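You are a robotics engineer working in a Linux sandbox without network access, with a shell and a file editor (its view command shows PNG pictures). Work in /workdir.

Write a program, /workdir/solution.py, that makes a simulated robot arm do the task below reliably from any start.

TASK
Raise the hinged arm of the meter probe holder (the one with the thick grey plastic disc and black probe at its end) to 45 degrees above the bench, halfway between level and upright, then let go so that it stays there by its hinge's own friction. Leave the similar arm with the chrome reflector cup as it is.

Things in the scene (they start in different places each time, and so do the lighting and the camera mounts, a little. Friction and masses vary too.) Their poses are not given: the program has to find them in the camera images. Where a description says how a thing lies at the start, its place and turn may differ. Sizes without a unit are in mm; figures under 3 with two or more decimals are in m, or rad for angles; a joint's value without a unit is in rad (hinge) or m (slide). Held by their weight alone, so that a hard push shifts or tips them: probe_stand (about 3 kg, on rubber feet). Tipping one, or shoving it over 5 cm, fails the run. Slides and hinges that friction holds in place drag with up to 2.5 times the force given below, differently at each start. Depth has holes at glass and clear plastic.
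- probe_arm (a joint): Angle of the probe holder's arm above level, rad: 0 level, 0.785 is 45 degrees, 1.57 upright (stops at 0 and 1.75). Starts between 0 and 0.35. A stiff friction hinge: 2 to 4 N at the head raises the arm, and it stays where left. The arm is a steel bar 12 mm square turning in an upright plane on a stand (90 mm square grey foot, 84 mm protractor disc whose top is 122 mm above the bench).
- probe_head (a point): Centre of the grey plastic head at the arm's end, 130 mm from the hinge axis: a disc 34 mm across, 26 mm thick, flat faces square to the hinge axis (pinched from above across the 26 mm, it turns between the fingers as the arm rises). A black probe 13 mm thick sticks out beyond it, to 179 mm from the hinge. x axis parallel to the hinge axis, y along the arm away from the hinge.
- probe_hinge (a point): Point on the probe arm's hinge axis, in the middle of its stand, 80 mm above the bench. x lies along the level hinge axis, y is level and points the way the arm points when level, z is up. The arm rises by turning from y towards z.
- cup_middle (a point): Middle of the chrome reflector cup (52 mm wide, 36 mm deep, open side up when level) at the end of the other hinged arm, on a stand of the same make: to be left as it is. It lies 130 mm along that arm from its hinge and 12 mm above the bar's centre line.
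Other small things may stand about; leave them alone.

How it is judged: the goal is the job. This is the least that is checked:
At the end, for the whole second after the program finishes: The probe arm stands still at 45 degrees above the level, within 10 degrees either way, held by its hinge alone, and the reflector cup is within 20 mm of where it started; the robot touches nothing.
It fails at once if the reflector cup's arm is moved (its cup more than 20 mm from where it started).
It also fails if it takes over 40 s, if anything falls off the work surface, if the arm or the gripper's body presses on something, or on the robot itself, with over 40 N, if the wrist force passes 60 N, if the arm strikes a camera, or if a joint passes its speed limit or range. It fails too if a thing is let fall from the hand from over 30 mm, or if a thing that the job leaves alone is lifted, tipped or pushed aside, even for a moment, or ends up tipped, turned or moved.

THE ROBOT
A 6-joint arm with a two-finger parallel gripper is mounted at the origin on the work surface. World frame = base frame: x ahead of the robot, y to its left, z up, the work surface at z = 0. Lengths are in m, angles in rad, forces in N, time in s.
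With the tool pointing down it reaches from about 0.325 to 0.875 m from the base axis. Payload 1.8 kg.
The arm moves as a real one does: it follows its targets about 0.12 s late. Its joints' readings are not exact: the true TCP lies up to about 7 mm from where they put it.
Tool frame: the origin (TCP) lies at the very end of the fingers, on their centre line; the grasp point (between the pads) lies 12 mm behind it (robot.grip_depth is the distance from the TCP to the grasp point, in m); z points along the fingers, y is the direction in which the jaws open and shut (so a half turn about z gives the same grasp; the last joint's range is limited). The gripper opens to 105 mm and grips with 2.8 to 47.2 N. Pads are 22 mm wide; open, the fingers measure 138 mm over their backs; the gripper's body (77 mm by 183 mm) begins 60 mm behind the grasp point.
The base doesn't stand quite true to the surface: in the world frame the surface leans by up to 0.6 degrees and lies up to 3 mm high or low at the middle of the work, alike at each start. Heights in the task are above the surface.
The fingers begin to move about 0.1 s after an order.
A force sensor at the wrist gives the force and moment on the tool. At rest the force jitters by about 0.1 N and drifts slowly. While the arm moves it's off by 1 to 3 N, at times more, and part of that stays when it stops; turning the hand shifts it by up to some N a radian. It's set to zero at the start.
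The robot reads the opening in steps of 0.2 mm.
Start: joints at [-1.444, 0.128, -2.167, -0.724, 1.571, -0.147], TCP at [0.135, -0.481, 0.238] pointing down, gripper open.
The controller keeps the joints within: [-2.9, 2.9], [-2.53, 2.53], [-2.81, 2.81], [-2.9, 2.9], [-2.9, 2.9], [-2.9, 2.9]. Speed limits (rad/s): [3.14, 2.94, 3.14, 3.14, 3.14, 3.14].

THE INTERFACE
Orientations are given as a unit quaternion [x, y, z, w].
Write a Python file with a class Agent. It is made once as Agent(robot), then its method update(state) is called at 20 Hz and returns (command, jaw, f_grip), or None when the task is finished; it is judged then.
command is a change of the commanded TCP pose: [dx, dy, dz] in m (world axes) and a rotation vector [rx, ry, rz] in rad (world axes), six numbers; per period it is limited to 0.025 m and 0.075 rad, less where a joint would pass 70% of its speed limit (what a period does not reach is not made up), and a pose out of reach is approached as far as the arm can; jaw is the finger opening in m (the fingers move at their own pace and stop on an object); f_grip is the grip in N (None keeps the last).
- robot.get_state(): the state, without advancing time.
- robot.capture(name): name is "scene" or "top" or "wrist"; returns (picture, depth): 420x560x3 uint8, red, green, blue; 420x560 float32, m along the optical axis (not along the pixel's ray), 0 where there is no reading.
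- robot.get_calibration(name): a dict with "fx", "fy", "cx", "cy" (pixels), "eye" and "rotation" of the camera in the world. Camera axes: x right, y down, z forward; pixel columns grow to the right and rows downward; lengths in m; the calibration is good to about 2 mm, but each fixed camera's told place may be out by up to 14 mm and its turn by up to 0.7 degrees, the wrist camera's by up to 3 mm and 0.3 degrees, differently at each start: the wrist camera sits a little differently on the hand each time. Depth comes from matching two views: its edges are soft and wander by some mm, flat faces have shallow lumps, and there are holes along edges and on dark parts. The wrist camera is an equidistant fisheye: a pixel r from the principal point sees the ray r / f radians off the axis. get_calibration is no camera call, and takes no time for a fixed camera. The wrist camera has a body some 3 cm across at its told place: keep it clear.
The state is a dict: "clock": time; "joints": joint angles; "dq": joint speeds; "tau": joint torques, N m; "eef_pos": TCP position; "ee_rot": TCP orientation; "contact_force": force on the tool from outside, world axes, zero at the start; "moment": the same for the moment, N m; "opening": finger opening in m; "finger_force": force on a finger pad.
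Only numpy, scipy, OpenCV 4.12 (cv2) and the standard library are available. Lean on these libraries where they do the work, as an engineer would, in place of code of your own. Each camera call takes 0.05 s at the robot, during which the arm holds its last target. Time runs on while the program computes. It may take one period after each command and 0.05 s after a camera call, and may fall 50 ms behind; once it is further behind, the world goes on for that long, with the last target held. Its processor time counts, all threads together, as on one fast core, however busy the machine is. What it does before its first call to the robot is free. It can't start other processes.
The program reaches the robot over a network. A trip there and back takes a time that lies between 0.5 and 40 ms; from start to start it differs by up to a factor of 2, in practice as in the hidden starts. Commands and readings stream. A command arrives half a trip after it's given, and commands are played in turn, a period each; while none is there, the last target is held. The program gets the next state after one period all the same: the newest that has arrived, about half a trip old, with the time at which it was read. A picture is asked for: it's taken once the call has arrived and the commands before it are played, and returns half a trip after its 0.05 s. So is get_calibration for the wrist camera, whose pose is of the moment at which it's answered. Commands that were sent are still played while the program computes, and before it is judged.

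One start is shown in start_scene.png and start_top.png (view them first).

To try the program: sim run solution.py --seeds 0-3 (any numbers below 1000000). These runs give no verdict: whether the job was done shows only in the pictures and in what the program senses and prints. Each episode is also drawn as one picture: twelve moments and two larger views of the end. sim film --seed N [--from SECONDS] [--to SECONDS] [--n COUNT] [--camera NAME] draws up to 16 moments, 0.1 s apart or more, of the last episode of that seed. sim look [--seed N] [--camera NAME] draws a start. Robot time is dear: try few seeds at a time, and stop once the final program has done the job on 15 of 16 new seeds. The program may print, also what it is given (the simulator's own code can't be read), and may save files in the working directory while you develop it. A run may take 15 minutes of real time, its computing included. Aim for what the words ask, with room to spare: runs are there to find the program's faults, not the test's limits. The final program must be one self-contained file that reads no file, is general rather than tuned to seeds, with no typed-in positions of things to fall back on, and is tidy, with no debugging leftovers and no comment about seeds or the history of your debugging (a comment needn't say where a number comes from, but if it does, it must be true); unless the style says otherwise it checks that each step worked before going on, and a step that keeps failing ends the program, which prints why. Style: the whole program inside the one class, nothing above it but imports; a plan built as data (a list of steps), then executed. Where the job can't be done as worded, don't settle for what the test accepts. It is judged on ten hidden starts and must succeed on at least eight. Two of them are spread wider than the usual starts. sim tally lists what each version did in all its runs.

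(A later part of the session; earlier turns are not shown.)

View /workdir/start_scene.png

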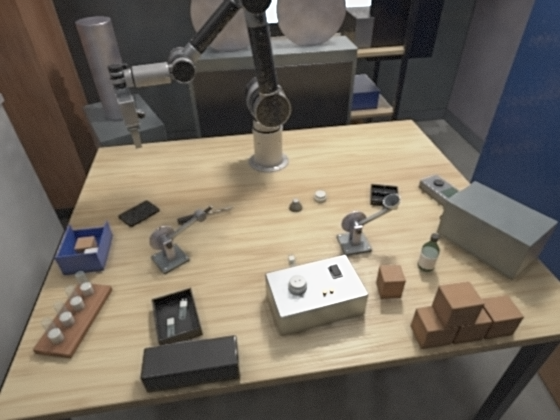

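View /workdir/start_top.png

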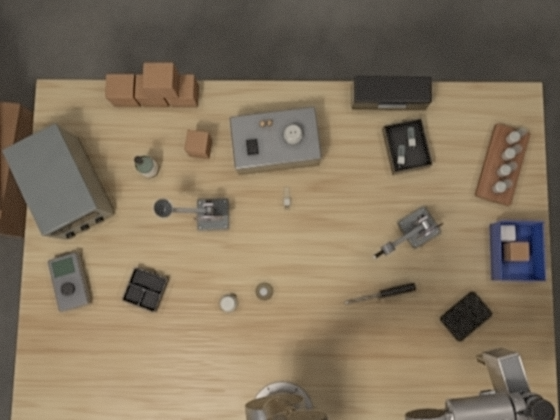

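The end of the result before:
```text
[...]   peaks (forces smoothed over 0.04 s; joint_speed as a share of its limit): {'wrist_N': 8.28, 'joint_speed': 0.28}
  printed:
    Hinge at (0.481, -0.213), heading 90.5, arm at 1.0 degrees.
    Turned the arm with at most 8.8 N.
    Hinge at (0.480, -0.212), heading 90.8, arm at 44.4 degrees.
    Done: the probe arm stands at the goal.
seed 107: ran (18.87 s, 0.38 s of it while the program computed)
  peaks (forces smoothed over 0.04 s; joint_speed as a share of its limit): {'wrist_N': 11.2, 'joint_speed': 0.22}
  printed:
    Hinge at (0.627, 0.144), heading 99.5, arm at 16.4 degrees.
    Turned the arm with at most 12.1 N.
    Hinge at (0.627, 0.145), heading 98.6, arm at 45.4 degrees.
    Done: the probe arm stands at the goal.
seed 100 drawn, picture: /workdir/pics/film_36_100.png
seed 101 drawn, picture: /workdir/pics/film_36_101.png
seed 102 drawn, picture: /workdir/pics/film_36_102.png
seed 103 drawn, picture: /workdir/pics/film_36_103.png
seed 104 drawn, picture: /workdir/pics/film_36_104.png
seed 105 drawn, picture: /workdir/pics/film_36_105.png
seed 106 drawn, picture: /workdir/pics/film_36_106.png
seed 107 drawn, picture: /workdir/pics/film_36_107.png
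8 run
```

```bash
cd /workdir; sim run solution.py --seeds 108-115 | grep -v drawn; python3 -c "
import cv2,glob,numpy as np
F=[sorted(glob.glob(f'pics/film_*_{s}.png'))[-1] for s in range(100,116)]
T=[]
for s,f in zip(range(100,116),F):
    im=cv2.imread(f); t=np.hstack([im[60:190,40:280],im[510:640,940:1180]]); t=cv2.resize(t,None,fx=2,fy=2,interpolation=cv2.INTER_CUBIC); cv2.putText(t,str(s),(5,22),0,.8,(0,0,255),2); T.append(t)
cv2.imwrite('m.png',np.vstack([np.hstack(T[i:i+2]) for i in range(0,16,2)]))"
```

View /workdir/m.png

```text
seed 108: ran (18.2 s, 0.42 s of it while the program computed)
  peaks (forces smoothed over 0.04 s; joint_speed as a share of its limit): {'wrist_N': 5.61, 'joint_speed': 0.36}
  printed:
    Hinge at (0.492, 0.064), heading 68.3, arm at 11.9 degrees.
    Turned the arm with at most 6.1 N.
    Hinge at (0.491, 0.064), heading 67.0, arm at 44.9 degrees.
    Done: the probe arm stands at the goal.
seed 109: ran (15.79 s, 0.45 s of it while the program computed)
  peaks (forces smoothed over 0.04 s; joint_speed as a share of its limit): {'wrist_N': 7.57, 'joint_speed': 0.35}
  printed:
    Hinge at (0.573, -0.396), heading 56.0, arm at 19.9 degrees.
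    Turned the arm with at most 7.6 N.
    Hinge at (0.572, -0.395), heading 55.5, arm at 44.6 degrees.
    Done: the probe arm stands at the goal.
seed 110: ran (18.1 s, 0.42 s of it while the program computed)
  peaks (forces smoothed over 0.04 s; joint_speed as a share of its limit): {'wrist_N': 8.06, 'joint_speed': 0.33}
  printed:
    Hinge at (0.461, -0.187), heading 77.7, arm at 8.9 degrees.
    Turned the arm with at most 8.1 N.
    Hinge at (0.462, -0.186), heading 78.1, arm at 44.1 degrees.
    Done: the probe arm stands at the goal.
seed 111: ran (21.01 s, 0.42 s of it while the program computed)
  peaks (forces smoothed over 0.04 s; joint_speed as a share of its limit): {'wrist_N': 12.33, 'joint_speed': 0.25}
  printed:
    Hinge at (0.458, 0.169), heading 118.1, arm at 3.8 degrees.
    Turned the arm with at most 13.1 N.
    Hinge at (0.457, 0.170), heading 119.2, arm at 44.6 degrees.
    Done: the probe arm stands at the goal.
seed 112: ran (23.21 s, 0.54 s of it while the program computed)
  peaks (forces smoothed over 0.04 s; joint_speed as a share of its limit): {'wrist_N': 6.61, 'joint_speed': 0.43}
  printed:
    Candidate rejected: the arm's end is not shaped like the probe head.
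    Hinge at (0.459, 0.181), heading 70.7, arm at 14.5 degrees.
    Turned the arm with at most 7.2 N.
    Hinge at (0.453, 0.182), heading 66.9, arm at 45.1 degrees.
    Done: the probe arm stands at the goal.
seed 113: ran (25.37 s, 0.42 s of it while the program computed)
  peaks (forces smoothed over 0.04 s; joint_speed as a share of its limit): {'wrist_N': 8.61, 'joint_speed': 0.66}
  printed:
    Candidate rejected: the hand did not reach its target.
    Hinge at (0.561, 0.096), heading 94.9, arm at 14.5 degrees.
    Turned the arm with at most 8.6 N.
    Hinge at (0.561, 0.096), heading 95.8, arm at 45.4 degrees.
    Done: the probe arm stands at the goal.
seed 114: ran (35.59 s, 1.07 s of it while the program computed)
  peaks (forces smoothed over 0.04 s; joint_speed as a share of its limit): {'wrist_N': 15.35, 'joint_speed': 0.66}
  printed:
    Candidate rejected: the arm's end is not shaped like the probe head.
    Candidate rejected: the hand did not reach its target.
    Candidate rejected: the wrist camera does not see the probe arm.
    Step 'identify' failed: no candidate looks like the probe holder from close by.
    Hinge at (0.595, -0.354), heading 93.5, arm at 1.9 degrees.
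    Turned the arm with at most 16.1 N.
    Hinge at (0.594, -0.352), heading 93.4, arm at 46.6 degrees.
    Done: the probe arm stands at the goal.
seed 115: ran (17.0 s, 0.5 s of it while the program computed)
  peaks (forces smoothed over 0.04 s; joint_speed as a share of its limit): {'wrist_N': 15.78, 'joint_speed': 0.45}
  printed:
    Hinge at (0.363, -0.423), heading 87.4, arm at 8.8 degrees.
    Turned the arm with at most 16.5 N.
    Hinge at (0.360, -0.421), heading 86.0, arm at 45.5 degrees.
    Done: the probe arm stands at the goal.
8 run
```

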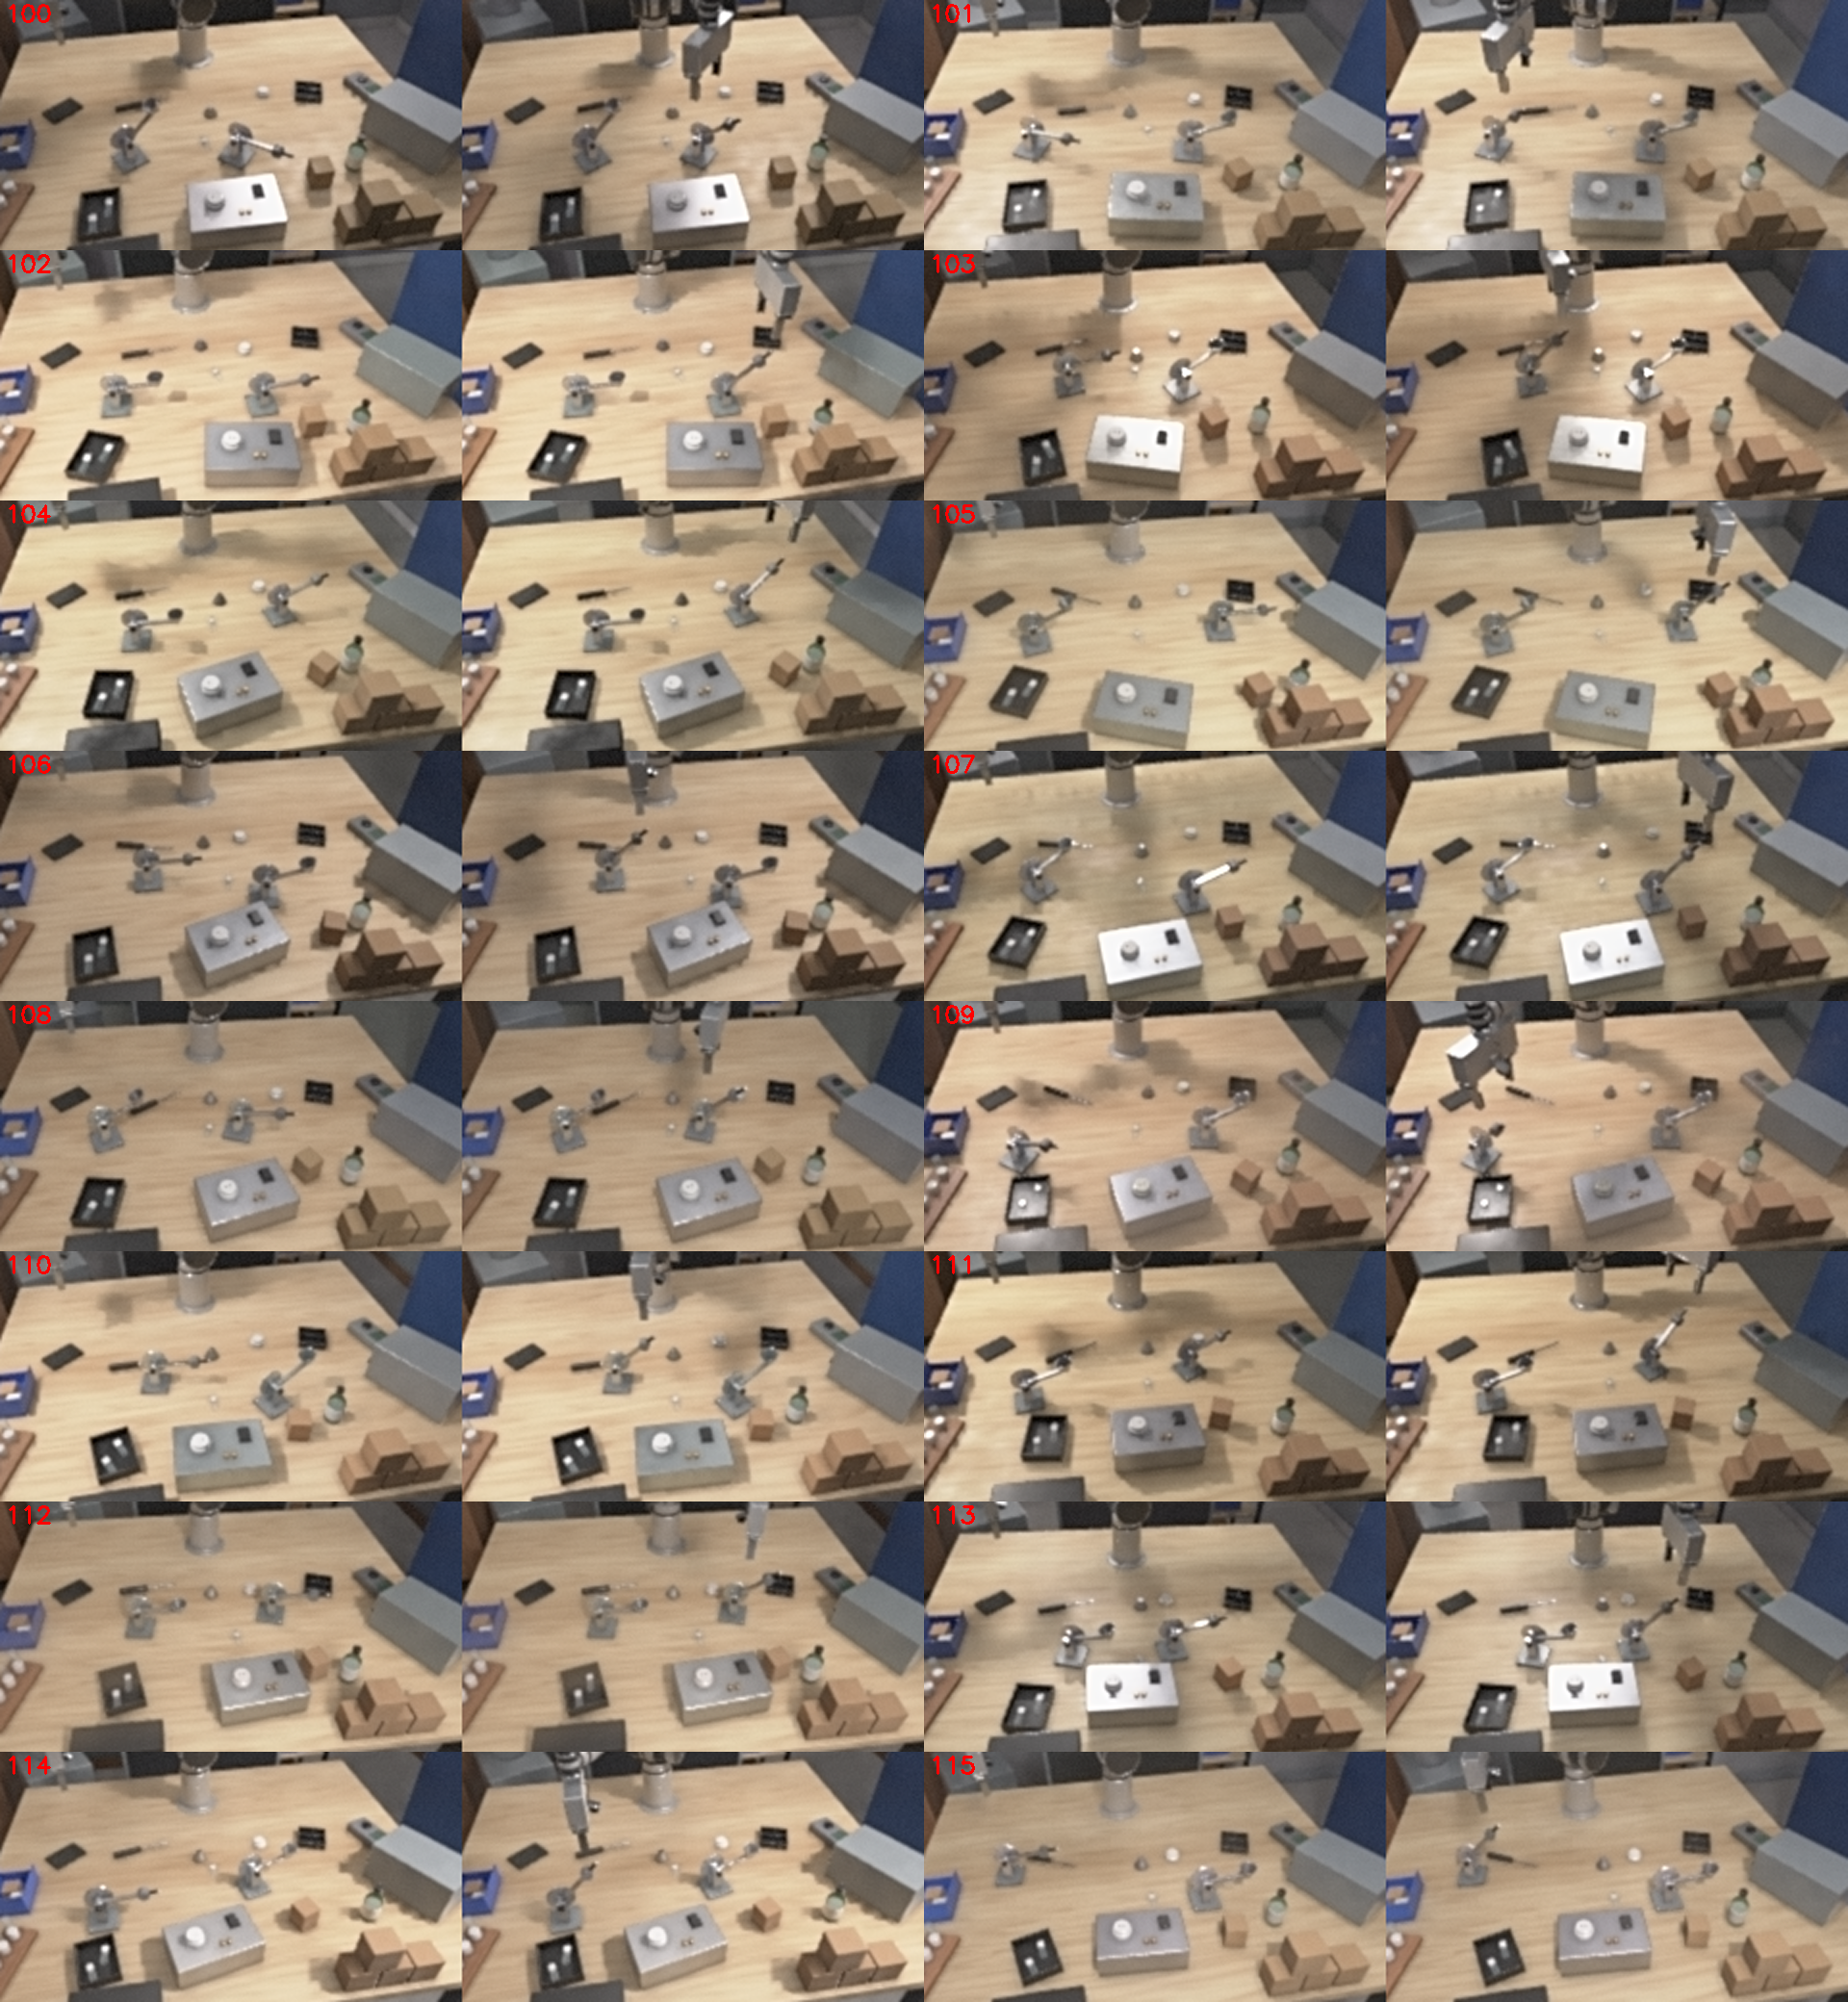

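```bash
cd /workdir; sim film --seed 114 --from 4 --to 22 --n 16 --camera scene; sim film --seed 113 --from 3 --to 12 --n 8 --camera scene;  sim film --seed 112 --from 2.5 --to 8 --n 8 --camera scene; python3 -c "
import cv2,glob,numpy as np
I=[cv2.imread(sorted(glob.glob(f'pics/part_*_{s}.png'))[-1]) for s in (114,113,112)]; print([i.shape for i in I]); cv2.imwrite('m.png',np.vstack(I))"; sim tally; cat solution.py
```

View /workdir/m.png

```text
picture: /workdir/pics/part_2_114.png
picture: /workdir/pics/part_3_113.png
picture: /workdir/pics/part_4_112.png
[(900, 1200, 3), (900, 1200, 3), (900, 1200, 3)]
version 1, cap.py: 8 runs, on seeds 0-7; peak wrist force 0 N, highest fall 0 mm, largest shift of a thing to be left alone 0 mm
version 2, cap2.py: 3 runs, on seeds 0-2; peak wrist force 1 N, highest fall 0 mm, largest shift of a thing to be left alone 0 mm
version 3, solution.py: 3 runs, on seeds 0-2; peak wrist force 14 N, highest fall 0 mm, largest shift of a thing to be left alone 0 mm
version 4, dbg.py: 1 runs, on seeds 2; peak wrist force 12 N, highest fall 0 mm, largest shift of a thing to be left alone 0 mm
version 5, dbg.py: 2 runs, on seeds 1-2; peak wrist force 15 N, highest fall 0 mm, largest shift of a thing to be left alone 0 mm
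version 6, dbg.py: 4 runs, on seeds 2-5; peak wrist force 10 N, highest fall 0 mm, largest shift of a thing to be left alone 0 mm
version 7, f1.py: 1 runs, on seeds 7; peak wrist force 26 N, highest fall 0 mm, largest shift of a thing to be left alone 0 mm
version 8, f2.py: 1 runs, on seeds 6; peak wrist force 6 N, highest fall 0 mm, largest shift of a thing to be left alone 0 mm
version 9, f3.py: 4 runs, on seeds 2,4,6-7; peak wrist force 2 N, highest fall 0 mm, largest shift of a thing to be left alone 0 mm
version 10, f4.py: 1 runs, on seeds 7; peak wrist force 13 N, highest fall 0 mm, largest shift of a thing to be left alone 0 mm
version 11, solution.py as it stands: 16 runs, on seeds 100-115; peak wrist force 16 N, highest fall 0 mm, largest shift of a thing to be left alone 0 mm
import cv2
import numpy as np
from scipy.optimize import least_squares
from scipy.spatial.transform import Rotation


class Agent:
    """Raises the probe holder's arm to 45 degrees and lets go.

    The top camera finds the holder and the wrist camera measures it. The head is
    pinched from above and led along its arc. The hand turns with it, a little ahead,
    so that the pads' friction helps to drive the hinge: a plain pull on the head can
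    rock the stand. After letting go, the wrist camera checks the angle.

    A holder's pose is (x, y, heading, angle): the place of its hinge, the way its
    arm points when level, and the arm's angle above level. Units: m, rad, N, s.
    """

    class StepFailed(Exception):
        """A step did not have the effect it should."""

    # The holder.
    HINGE_HEIGHT = 0.080
    ARM_LENGTH = 0.130
    PROBE_REACH = 0.179
    BAR_HALF = 0.006
    HEAD_RADIUS = 0.017
    HEAD_THICKNESS = 0.026
    GOAL = np.pi / 4
    GOAL_TOLERANCE = np.radians(3.5)

    # Motion.
    PERIOD = 0.05
    TRAVEL_HEIGHT = 0.28
    LOOK_CLEARANCE = 0.12     # of the fingertips over the head
    JAW_WIDE = 0.105
    JAW_APPROACH = 0.060
    GRIP_LIGHT = 3.0
    GRIP_FIRM = 42.0
    BUMP_FORCE = 8.0
    JAM_FORCE = 25.0
    TURN_RATE = 0.16
    HAND_LEAD = 1.15          # the hand's turn per turn of the arm
    PRE_LEAN = 0.4            # share of the hand's turn that lies before upright
    GIVE_RATE = 0.0005        # m/s per N
    GIVE_DEADBAND = 2.0

    # Perception.
    CELL = 0.003
    FAR_MATCH = 0.3
    NEAR_MATCH = 0.5
    MIN_FITTING = 0.8

    # Retries.
    MAX_FAILURES = 3
    LAST_RETRY_TIME = 23.0

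    def __init__(self, robot):
        self.robot = robot
        self.state = None
        self.position = None      # commanded TCP position
        self.yaw = None           # commanded heading of the tool's x axis, before tilting
        self.tilt = None          # commanded lean from pointing down, a rotation vector
        self.jaw = self.JAW_WIDE
        self.grip = self.GRIP_LIGHT
        self.force_zero = np.zeros(3)
        self.eye = None           # the wrist camera's place in the tool frame
        self.eye_error = 0.0      # of its told place, along the tool's y axis
        self.bench = None         # z = bench @ (x, y, 1)
        self.overview = None      # the top camera's points above the bench
        self.candidates = []
        self.crowded = True       # whether something tall stands near the head
        self.holder = None
        self.routine = self.execute(self.make_plan())

    def update(self, state):
        self.state = state
        return next(self.routine, None)

    # ---------------------------------------------------------------- plan

    def make_plan(self):
        """Steps as (name, action, name of the step to go on from if it fails)."""
        return [
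            ("calibrate", self.calibrate, "calibrate"),
            ("survey", self.survey, "survey"),
            ("identify", self.identify, "survey"),
            ("approach", self.approach, "measure"),
            ("pinch", self.pinch, "measure"),
            ("turn", self.turn, "measure"),
            ("release", self.release, "release"),
            ("measure", self.measure, "measure"),
            ("check", self.check, "approach"),
        ]

    def execute(self, plan):
        names = [name for name, _, _ in plan]
        failures = dict.fromkeys(names, 0)
        self.adopt_measured_pose()
        index = 0
        while index < len(plan):
            name, action, fallback = plan[index]
            try:
                yield from action()
                index += 1
            except self.StepFailed as reason:
                print(f"Step '{name}' failed: {reason}.")
                failures[name] += 1
                yield from self.withdraw()
                if failures[name] >= self.MAX_FAILURES or self.state["clock"] > self.LAST_RETRY_TIME:
                    print(f"Giving up: no tries or no time left for '{name}'.")
                    return
                index = names.index(fallback)
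        print("Done: the probe arm stands at the goal.")

    # --------------------------------------------------------------- steps

    def calibrate(self):
        """Find the wrist camera's sideways error from where it sees the open fingers."""
        to_tool = Rotation.from_quat(self.state["ee_rot"]).inv()
        points, eye = self.capture_points("wrist")
        self.eye = to_tool.apply(eye - self.state["eef_pos"])
        x, y, z = to_tool.apply(points - self.state["eef_pos"]).T
        tips = y[(np.abs(x) < 0.03) & (np.abs(y) < 0.08) & (z > -0.02) & (z < 0.01)]
        if min((tips > 0).sum(), (tips < 0).sum()) < 50:
            raise self.StepFailed("the wrist camera does not see both fingers")
        self.eye_error = (np.median(tips[tips > 0]) + np.median(tips[tips < 0])) / 2
        yield from self.wait(1)

    def survey(self):
        """List the places where the top camera sees something like the probe holder."""
        points = self.above_bench(self.capture_points("top")[0])
        reach = np.hypot(points[:, 0], points[:, 1])
        self.overview = points[(reach > 0.25) & (reach < 0.95)]
        headings = np.radians(np.arange(0, 360, 5))
        self.candidates = self.search(self.overview, headings, [0.2], self.FAR_MATCH)
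        if not self.candidates:
            raise self.StepFailed("the top camera sees no probe holder")
        yield from self.wait(1)

    def identify(self):
        """Look at the candidates from close by until one proves to be the probe holder."""
        for candidate in self.candidates[:3]:
            self.holder = candidate
            self.crowded = self.tall_things_near_head()
            spot, yaw = self.viewpoint()
            yield from self.move(np.append(self.position[:2], self.TRAVEL_HEIGHT), self.yaw)
            yield from self.move(np.append(spot[:2], self.TRAVEL_HEIGHT), yaw)
            try:
                yield from self.measure()
                return
            except self.StepFailed as reason:
                print(f"Candidate rejected: {reason}.")
        raise self.StepFailed("no candidate looks like the probe holder from close by")

    def approach(self):
        """Lower the open fingers to either side of the head.

        Where there is room the hand starts leaning away from the hinge, so that its
        turn ends nearer upright and well within the joints' ranges.
        """
        lean = 0.0 if self.crowded else self.PRE_LEAN * self.HAND_LEAD * (self.GOAL - self.holder[3])
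        tilt = -lean * self.hinge_axis(self.holder)
        grasp = self.grasp_position(tilt)
        self.jaw = self.JAW_APPROACH
        yield from self.move(grasp + [0, 0, 0.06], self.tool_yaw(), tilt)
        yield from self.settle(0.003)
        yield from self.zero_force()
        yield from self.move(grasp, self.yaw, tilt, speed=0.06, force_limit=self.BUMP_FORCE)
        yield from self.settle(0.0008)

    def pinch(self):
        """Close lightly, giving way to any sideways push, then grip firmly."""
        yield from self.zero_force()
        axis = self.hinge_axis(self.holder)
        for grip, periods in ((self.GRIP_LIGHT, 20), (self.GRIP_FIRM, 6)):
            self.grip = grip
            for _ in range(periods):
                self.jaw = max(self.jaw - 0.003, 0.0)
                yield self.command(self.position + self.give_way(axis), self.yaw, self.tilt)
        self.require_head_held()

    def turn(self):
        """Lead the head along its arc to the goal, giving way to forces across the arc."""
        start, start_tilt = self.holder[3], self.tilt
        axis = self.hinge_axis(self.holder)
        offset = self.position - self.grasp_position(start_tilt)
        shares = self.ramp(abs(self.GOAL - start) / self.TURN_RATE)
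        peak_force = 0.0
        for share in np.append(shares, np.ones(6)):
            turned = share * (self.GOAL - start)
            self.holder[3] = start + turned
            tilt = start_tilt + self.HAND_LEAD * turned * axis
            offset += self.give_way(axis) + self.give_way(self.arm_direction(self.holder))
            yield self.command(self.grasp_position(tilt) + offset, self.yaw, tilt)
            self.require_head_held()
            peak_force = max(peak_force, np.linalg.norm(self.force()))
            if peak_force > self.JAM_FORCE:
                raise self.StepFailed("the arm resists too much")
        print(f"Turned the arm with at most {peak_force:.1f} N.")

    def release(self):
        """Let go and get clear."""
        yield from self.withdraw()
        if not self.fingers_open():
            raise self.StepFailed("the fingers did not open")

    def measure(self):
        """Measure the holder's pose with the wrist camera."""
        self.jaw = self.JAW_WIDE
        yield from self.move(*self.viewpoint())
        yield from self.settle(0.002)
        points, _ = self.capture_points("wrist")
        points -= self.orientation(self.yaw, self.tilt).apply([0, self.eye_error, 0])
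        points = self.above_bench(points[points[:, 2] < self.position[2] - 0.01])
        middle = self.arm_point(self.ARM_LENGTH / 2)
        points = points[np.linalg.norm(points[:, :2] - middle[:2], axis=1) < 0.17]
        headings = self.holder[2] + np.radians(np.arange(-12, 13, 3))
        found = self.search(points, headings, [0.15, 0.4, 0.6, 0.8, 0.95], self.NEAR_MATCH)
        if not found:
            raise self.StepFailed("the wrist camera does not see the probe arm")
        self.holder = self.refine(points, found[0])
        x, y, heading, angle = self.holder
        print(f"Hinge at ({x:.3f}, {y:.3f}), heading {np.degrees(heading):.1f}, "
              f"arm at {np.degrees(angle):.1f} degrees.")
        yield from self.wait(2)

    def check(self):
        """Make sure that the freed arm was measured at the goal."""
        if abs(self.holder[3] - self.GOAL) > self.GOAL_TOLERANCE:
            raise self.StepFailed("the arm is not at the goal")
        yield from self.wait(1)

    # -------------------------------------------------------------- motion

    @staticmethod
    def orientation(yaw, tilt):
        return Rotation.from_rotvec(tilt) * Rotation.from_euler("xz", [np.pi, yaw])

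    def adopt_measured_pose(self):
        measured = Rotation.from_quat(self.state["ee_rot"])
        if self.yaw is None:
            x_axis = measured.apply([1, 0, 0])
            self.yaw = np.arctan2(x_axis[1], x_axis[0])
        self.tilt = (measured * self.orientation(self.yaw, np.zeros(3)).inv()).as_rotvec()
        self.position = np.array(self.state["eef_pos"])

    def command(self, position, yaw, tilt):
        """The period's order that takes the commanded pose to the one given."""
        turn = self.orientation(yaw, tilt) * self.orientation(self.yaw, self.tilt).inv()
        change = np.append(position - self.position, turn.as_rotvec())
        self.position, self.yaw, self.tilt = position, yaw, tilt
        return change, self.jaw, self.grip

    def wait(self, periods):
        for _ in range(periods):
            yield np.zeros(6), self.jaw, self.grip

    def ramp(self, duration):
        """Shares of the way, one per period, with a soft start and stop."""
        count = int(np.ceil(max(duration, 0.5) / self.PERIOD))
        time = np.arange(1, count + 1) / count
        return time * time * (3 - 2 * time)

    def move(self, position, yaw, tilt=(0, 0, 0), speed=0.22, force_limit=np.inf):
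        """Move the hand to a pose, swinging round the base."""
        def polar(place, heading):
            return np.array([np.hypot(*place[:2]), np.arctan2(place[1], place[0]), place[2], heading])

        start, end = polar(self.position, self.yaw), polar(position, yaw)
        start_tilt, tilt_change = self.tilt, tilt - self.tilt
        duration = max(np.linalg.norm(position - self.position) / speed,
                       abs(yaw - self.yaw) / 0.7, np.linalg.norm(tilt_change) / 0.4)
        for share in self.ramp(duration):
            radius, bearing, height, heading = start + share * (end - start)
            place = np.array([radius * np.cos(bearing), radius * np.sin(bearing), height])
            yield self.command(place, heading, start_tilt + share * tilt_change)
            if np.linalg.norm(self.force()) > force_limit:
                raise self.StepFailed("the hand bumped into something")

    def settle(self, tolerance):
        """Give the hand time to come to rest on its target; fail if it stays far off."""
        calm = 0
        for _ in range(24):
            yield from self.wait(1)
            error = np.linalg.norm(self.state["eef_pos"] - self.position)
            calm = calm + 1 if error < tolerance else 0
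            if calm == 4:
                return
        if error > 0.007:
            self.adopt_measured_pose()
            raise self.StepFailed("the hand did not reach its target")

    def withdraw(self):
        """Open the fingers and, once they are open, rise straight up clear of the holder."""
        self.jaw = max(self.jaw, self.JAW_APPROACH)
        for _ in range(30):
            yield from self.wait(1)
            if self.fingers_open():
                height = max(self.position[2], self.TRAVEL_HEIGHT)
                yield from self.move(np.append(self.position[:2], height), self.yaw, speed=0.12)
                return

    # ------------------------------------------------------------- sensing

    def fingers_open(self):
        return self.state["opening"] > self.JAW_APPROACH - 0.005

    def require_head_held(self):
        opening = self.state["opening"]
        if abs(opening - self.HEAD_THICKNESS) > 0.004:
            raise self.StepFailed(f"the fingers are {1000 * opening:.0f} mm apart, not on the head")

    def zero_force(self):
        readings = []
        for _ in range(3):
            yield from self.wait(1)
            readings.append(self.state["contact_force"])
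        self.force_zero = np.mean(readings, axis=0)

    def force(self):
        return self.state["contact_force"] - self.force_zero

    def give_way(self, direction):
        """This period's shift that gives way to the force along a direction."""
        force = self.force() @ direction
        excess = force - np.clip(force, -self.GIVE_DEADBAND, self.GIVE_DEADBAND)
        return self.GIVE_RATE * self.PERIOD * excess * direction

    # ------------------------------------------------------------ geometry

    @staticmethod
    def arm_direction(pose):
        _, _, heading, angle = pose
        return np.array([np.cos(heading) * np.cos(angle), np.sin(heading) * np.cos(angle), np.sin(angle)])

    @staticmethod
    def hinge_axis(pose):
        return np.array([np.sin(pose[2]), -np.cos(pose[2]), 0.0])

    def arm_point(self, distance):
        """World position of the point on the arm at a distance from the hinge."""
        point = np.append(self.holder[:2], self.HINGE_HEIGHT) + distance * self.arm_direction(self.holder)
        point[2] += self.bench @ [point[0], point[1], 1]
        return point

    def head_centre(self):
        return self.arm_point(self.ARM_LENGTH)

    def grasp_position(self, tilt):
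        """TCP position that puts the pads of the tilted hand on the head's centre."""
        return self.head_centre() + Rotation.from_rotvec(tilt).apply([0, 0, -self.robot.grip_depth])

    def tall_things_near_head(self):
        """Whether anything but the holder could be in the way of the leaning gripper's body."""
        outward = self.arm_direction(self.holder)
        relative = self.overview - np.append(self.holder[:2], self.HINGE_HEIGHT) - self.ARM_LENGTH * outward
        distance = np.hypot(relative[:, 0], relative[:, 1])
        in_line = np.abs(relative @ self.hinge_axis(self.holder)) < 0.035
        own = in_line & (relative[:, :2] @ outward[:2] < 0.06)
        return ((distance < 0.15) & (relative[:, 2] > 0.03) & ~own).sum() > 5

    def tool_yaw(self):
        """Of the two yaws with the jaws along the hinge axis, the one that twists the wrist least.

        Near a tie the hand keeps the one it has.
        """
        bearing = np.arctan2(self.holder[1], self.holder[0])
        yaws = self.holder[2] + np.pi * np.arange(-3, 3)
        return yaws[np.argmin(np.abs(yaws - bearing) + 0.2 * np.abs(yaws - self.yaw))]

    def viewpoint(self):
        """TCP position and yaw from which the wrist camera looks down on the whole arm."""
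        yaw = self.tool_yaw()
        spot = self.arm_point(0.09) + self.orientation(yaw, np.zeros(3)).apply([0.035, 0, 0] - self.eye)
        spot[2] = self.head_centre()[2] + self.LOOK_CLEARANCE
        return spot, yaw

    # ---------------------------------------------------------- perception

    def capture_points(self, camera):
        """A camera's depth picture as world points, and the camera's place."""
        _, depth = self.robot.capture(camera)
        lens = self.robot.get_calibration(camera)
        rows, columns = np.nonzero(depth)
        rays = np.column_stack([(columns - lens["cx"]) / lens["fx"], (rows - lens["cy"]) / lens["fy"]])
        if camera == "wrist":
            off_axis = np.linalg.norm(rays, axis=1, keepdims=True) + 1e-9
            rays *= np.tan(off_axis) / off_axis
        points = np.column_stack([rays, np.ones(len(rays))]) * depth[rows, columns, None]
        return Rotation.from_quat(lens["rotation"]).apply(points) + lens["eye"], lens["eye"]

    def above_bench(self, points):
        """Fit the bench; return the points at the arm's heights as (x, y, height over it)."""
        low = points[(np.abs(points[:, 2]) < 0.04) & (np.hypot(points[:, 0], points[:, 1]) < 0.9)][::7]
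        if len(low) < 500:
            raise self.StepFailed("the camera does not see the bench")
        terms = np.column_stack([low[:, :2], np.ones(len(low))])
        self.bench = np.array([0, 0, np.median(low[:, 2])])
        for band in (0.015, 0.008, 0.005, 0.004):
            near = np.abs(terms @ self.bench - low[:, 2]) < band
            self.bench = np.linalg.lstsq(terms[near], low[near, 2], rcond=None)[0]
        height = points[:, 2] - points[:, :2] @ self.bench[:2] - self.bench[2]
        return np.column_stack([points[:, :2], height])[(height > 0.06) & (height < 0.25)]

    def template(self, heading, angle):
        """Weights for map cells around the head: the holder's plan view sums to one.

        Cells around it count against a match, most of all those beside the head
        and the probe, which the wide cup fills.
        """
        half = int(0.18 / self.CELL)
        x, y = np.mgrid[-half:half + 1, -half:half + 1].astype(np.float32) * self.CELL
        cos, sin, shortening = np.float32([np.cos(heading), np.sin(heading), np.cos(angle)])
        beyond_head = x * cos + y * sin
        ahead = beyond_head + self.ARM_LENGTH * shortening
        right = x * sin - y * cos
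        aside = np.abs(right)
        arm = (aside < self.BAR_HALF) & (ahead > 0) & (ahead < self.PROBE_REACH * shortening)
        head = (aside < self.HEAD_THICKNESS / 2) & (np.abs(beyond_head) < self.HEAD_RADIUS)
        hub = (np.abs(right - 0.006) < 0.024) & (np.abs(ahead) < 0.012)
        protractor = (np.abs(right + 0.0185) < 0.003) & (np.abs(ahead) < 0.040)
        outline = arm | head | hub | protractor
        weights = -0.5 * cv2.dilate(outline.astype(np.float32), np.ones((11, 11), np.uint8))
        weights[(aside > 0.016) & (aside < 0.034) & (beyond_head > -0.024) & (beyond_head < 0.05)] = -2.5
        weights[outline] = 1
        return weights / np.float32(outline.sum())

    def search(self, points, headings, angles, min_match):
        """Rough poses of whatever has the probe holder's outline from above, best first."""
        if len(points) == 0:
            return []
        origin = points[:, :2].min(axis=0)
        cells = np.rint((points[:, :2] - origin) / self.CELL).astype(int)
        heights = np.zeros(cells.max(axis=0) + 1, np.float32)
        np.maximum.at(heights, tuple(cells.T), points[:, 2])
        occupied = (heights > 0).astype(np.float32)
        best = np.zeros_like(heights)
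        best_heading = np.zeros_like(heights)
        for heading in headings:
            for angle in angles:
                weights = self.template(heading, angle)
                match = cv2.filter2D(occupied, -1, weights, borderType=cv2.BORDER_CONSTANT)
                best_heading[match > best] = heading
                best = np.maximum(best, match)

        head_tops = cv2.dilate(heights, np.ones((3, 3), np.uint8))
        poses = []
        while best.max() > min_match:
            i, j = np.unravel_index(best.argmax(), best.shape)
            rise = head_tops[i, j] - self.HEAD_RADIUS - self.HINGE_HEIGHT
            angle = np.arcsin(np.clip(rise / self.ARM_LENGTH, 0, 1))
            pose = np.array([*(origin + self.CELL * np.array([i, j])), best_heading[i, j], angle])
            pose[:2] -= self.ARM_LENGTH * self.arm_direction(pose)[:2]
            poses.append(pose)
            cv2.circle(best, (int(j), int(i)), int(0.07 / self.CELL), 0, -1)
        return poses

    def refine(self, points, pose):
        """Fit the upper faces of the bar, the head and the probe to wrist camera points.

        The fit must account for most points around the arm's end, which the cup's cannot.
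        """
        def in_arm_frame(cloud, pose):
            outward, axis = self.arm_direction(pose), self.hinge_axis(pose)
            relative = cloud - np.append(pose[:2], self.HINGE_HEIGHT)
            across, along, over = relative @ axis, relative @ outward, relative @ np.cross(axis, outward)
            off_head = np.hypot(along - self.ARM_LENGTH, over) - self.HEAD_RADIUS
            return across, along, over, np.minimum(over - self.BAR_HALF, off_head)

        def residuals(pose, cloud):
            across, _, _, off_surface = in_arm_frame(cloud, pose)
            return np.append(off_surface, 0.1 * across)

        for band in (0.012, 0.006, 0.003, 0.003):
            across, along, over, off_surface = in_arm_frame(points, pose)
            chosen = (np.abs(across) < 0.02) & (along > 0.05) & (along < 0.17) & (np.abs(off_surface) < band)
            if chosen.sum() < 300:
                raise self.StepFailed("too little of the probe arm is seen")
            pose = least_squares(residuals, pose, args=(points[chosen],), loss="soft_l1",
                                 f_scale=0.0015, x_scale=[1, 1, 10, 10]).x

        across, along, over, off_surface = in_arm_frame(points, pose)
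        fitting = (np.abs(off_surface) < 0.004) & (np.abs(across) < 0.016)
        arm_end = (np.abs(across) < 0.035) & (along > 0.10) & (along < 0.21) & (over > 0.003)
        crown = fitting & arm_end & (over > self.BAR_HALF + 0.005)
        if crown.sum() < 100 or fitting[arm_end].mean() < self.MIN_FITTING:
            raise self.StepFailed("the arm's end is not shaped like the probe head")
        return pose
```

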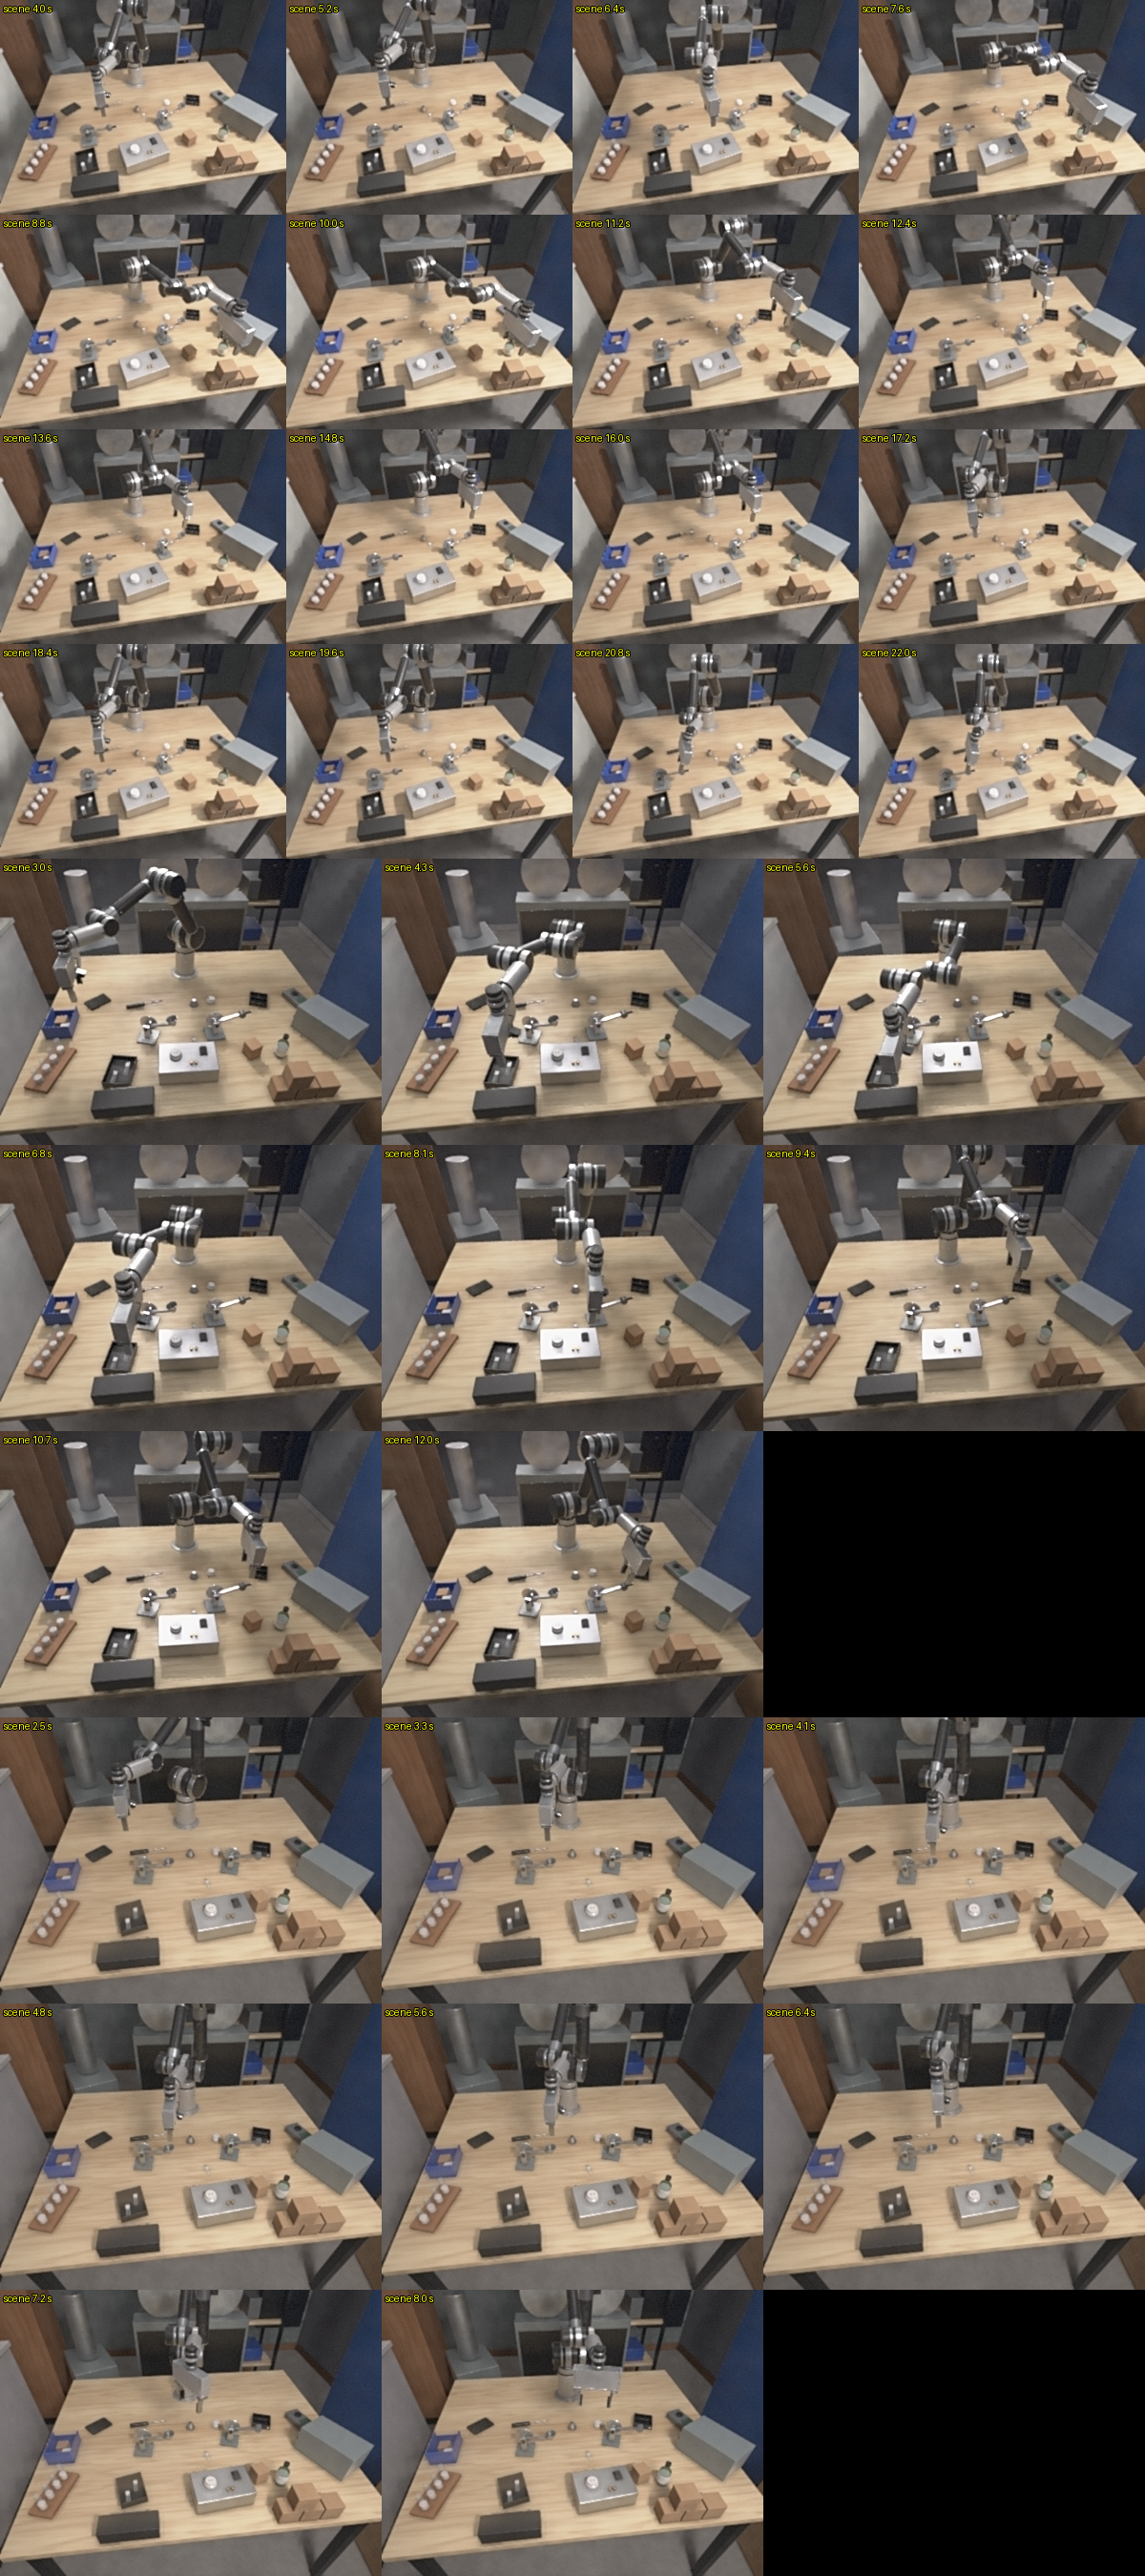

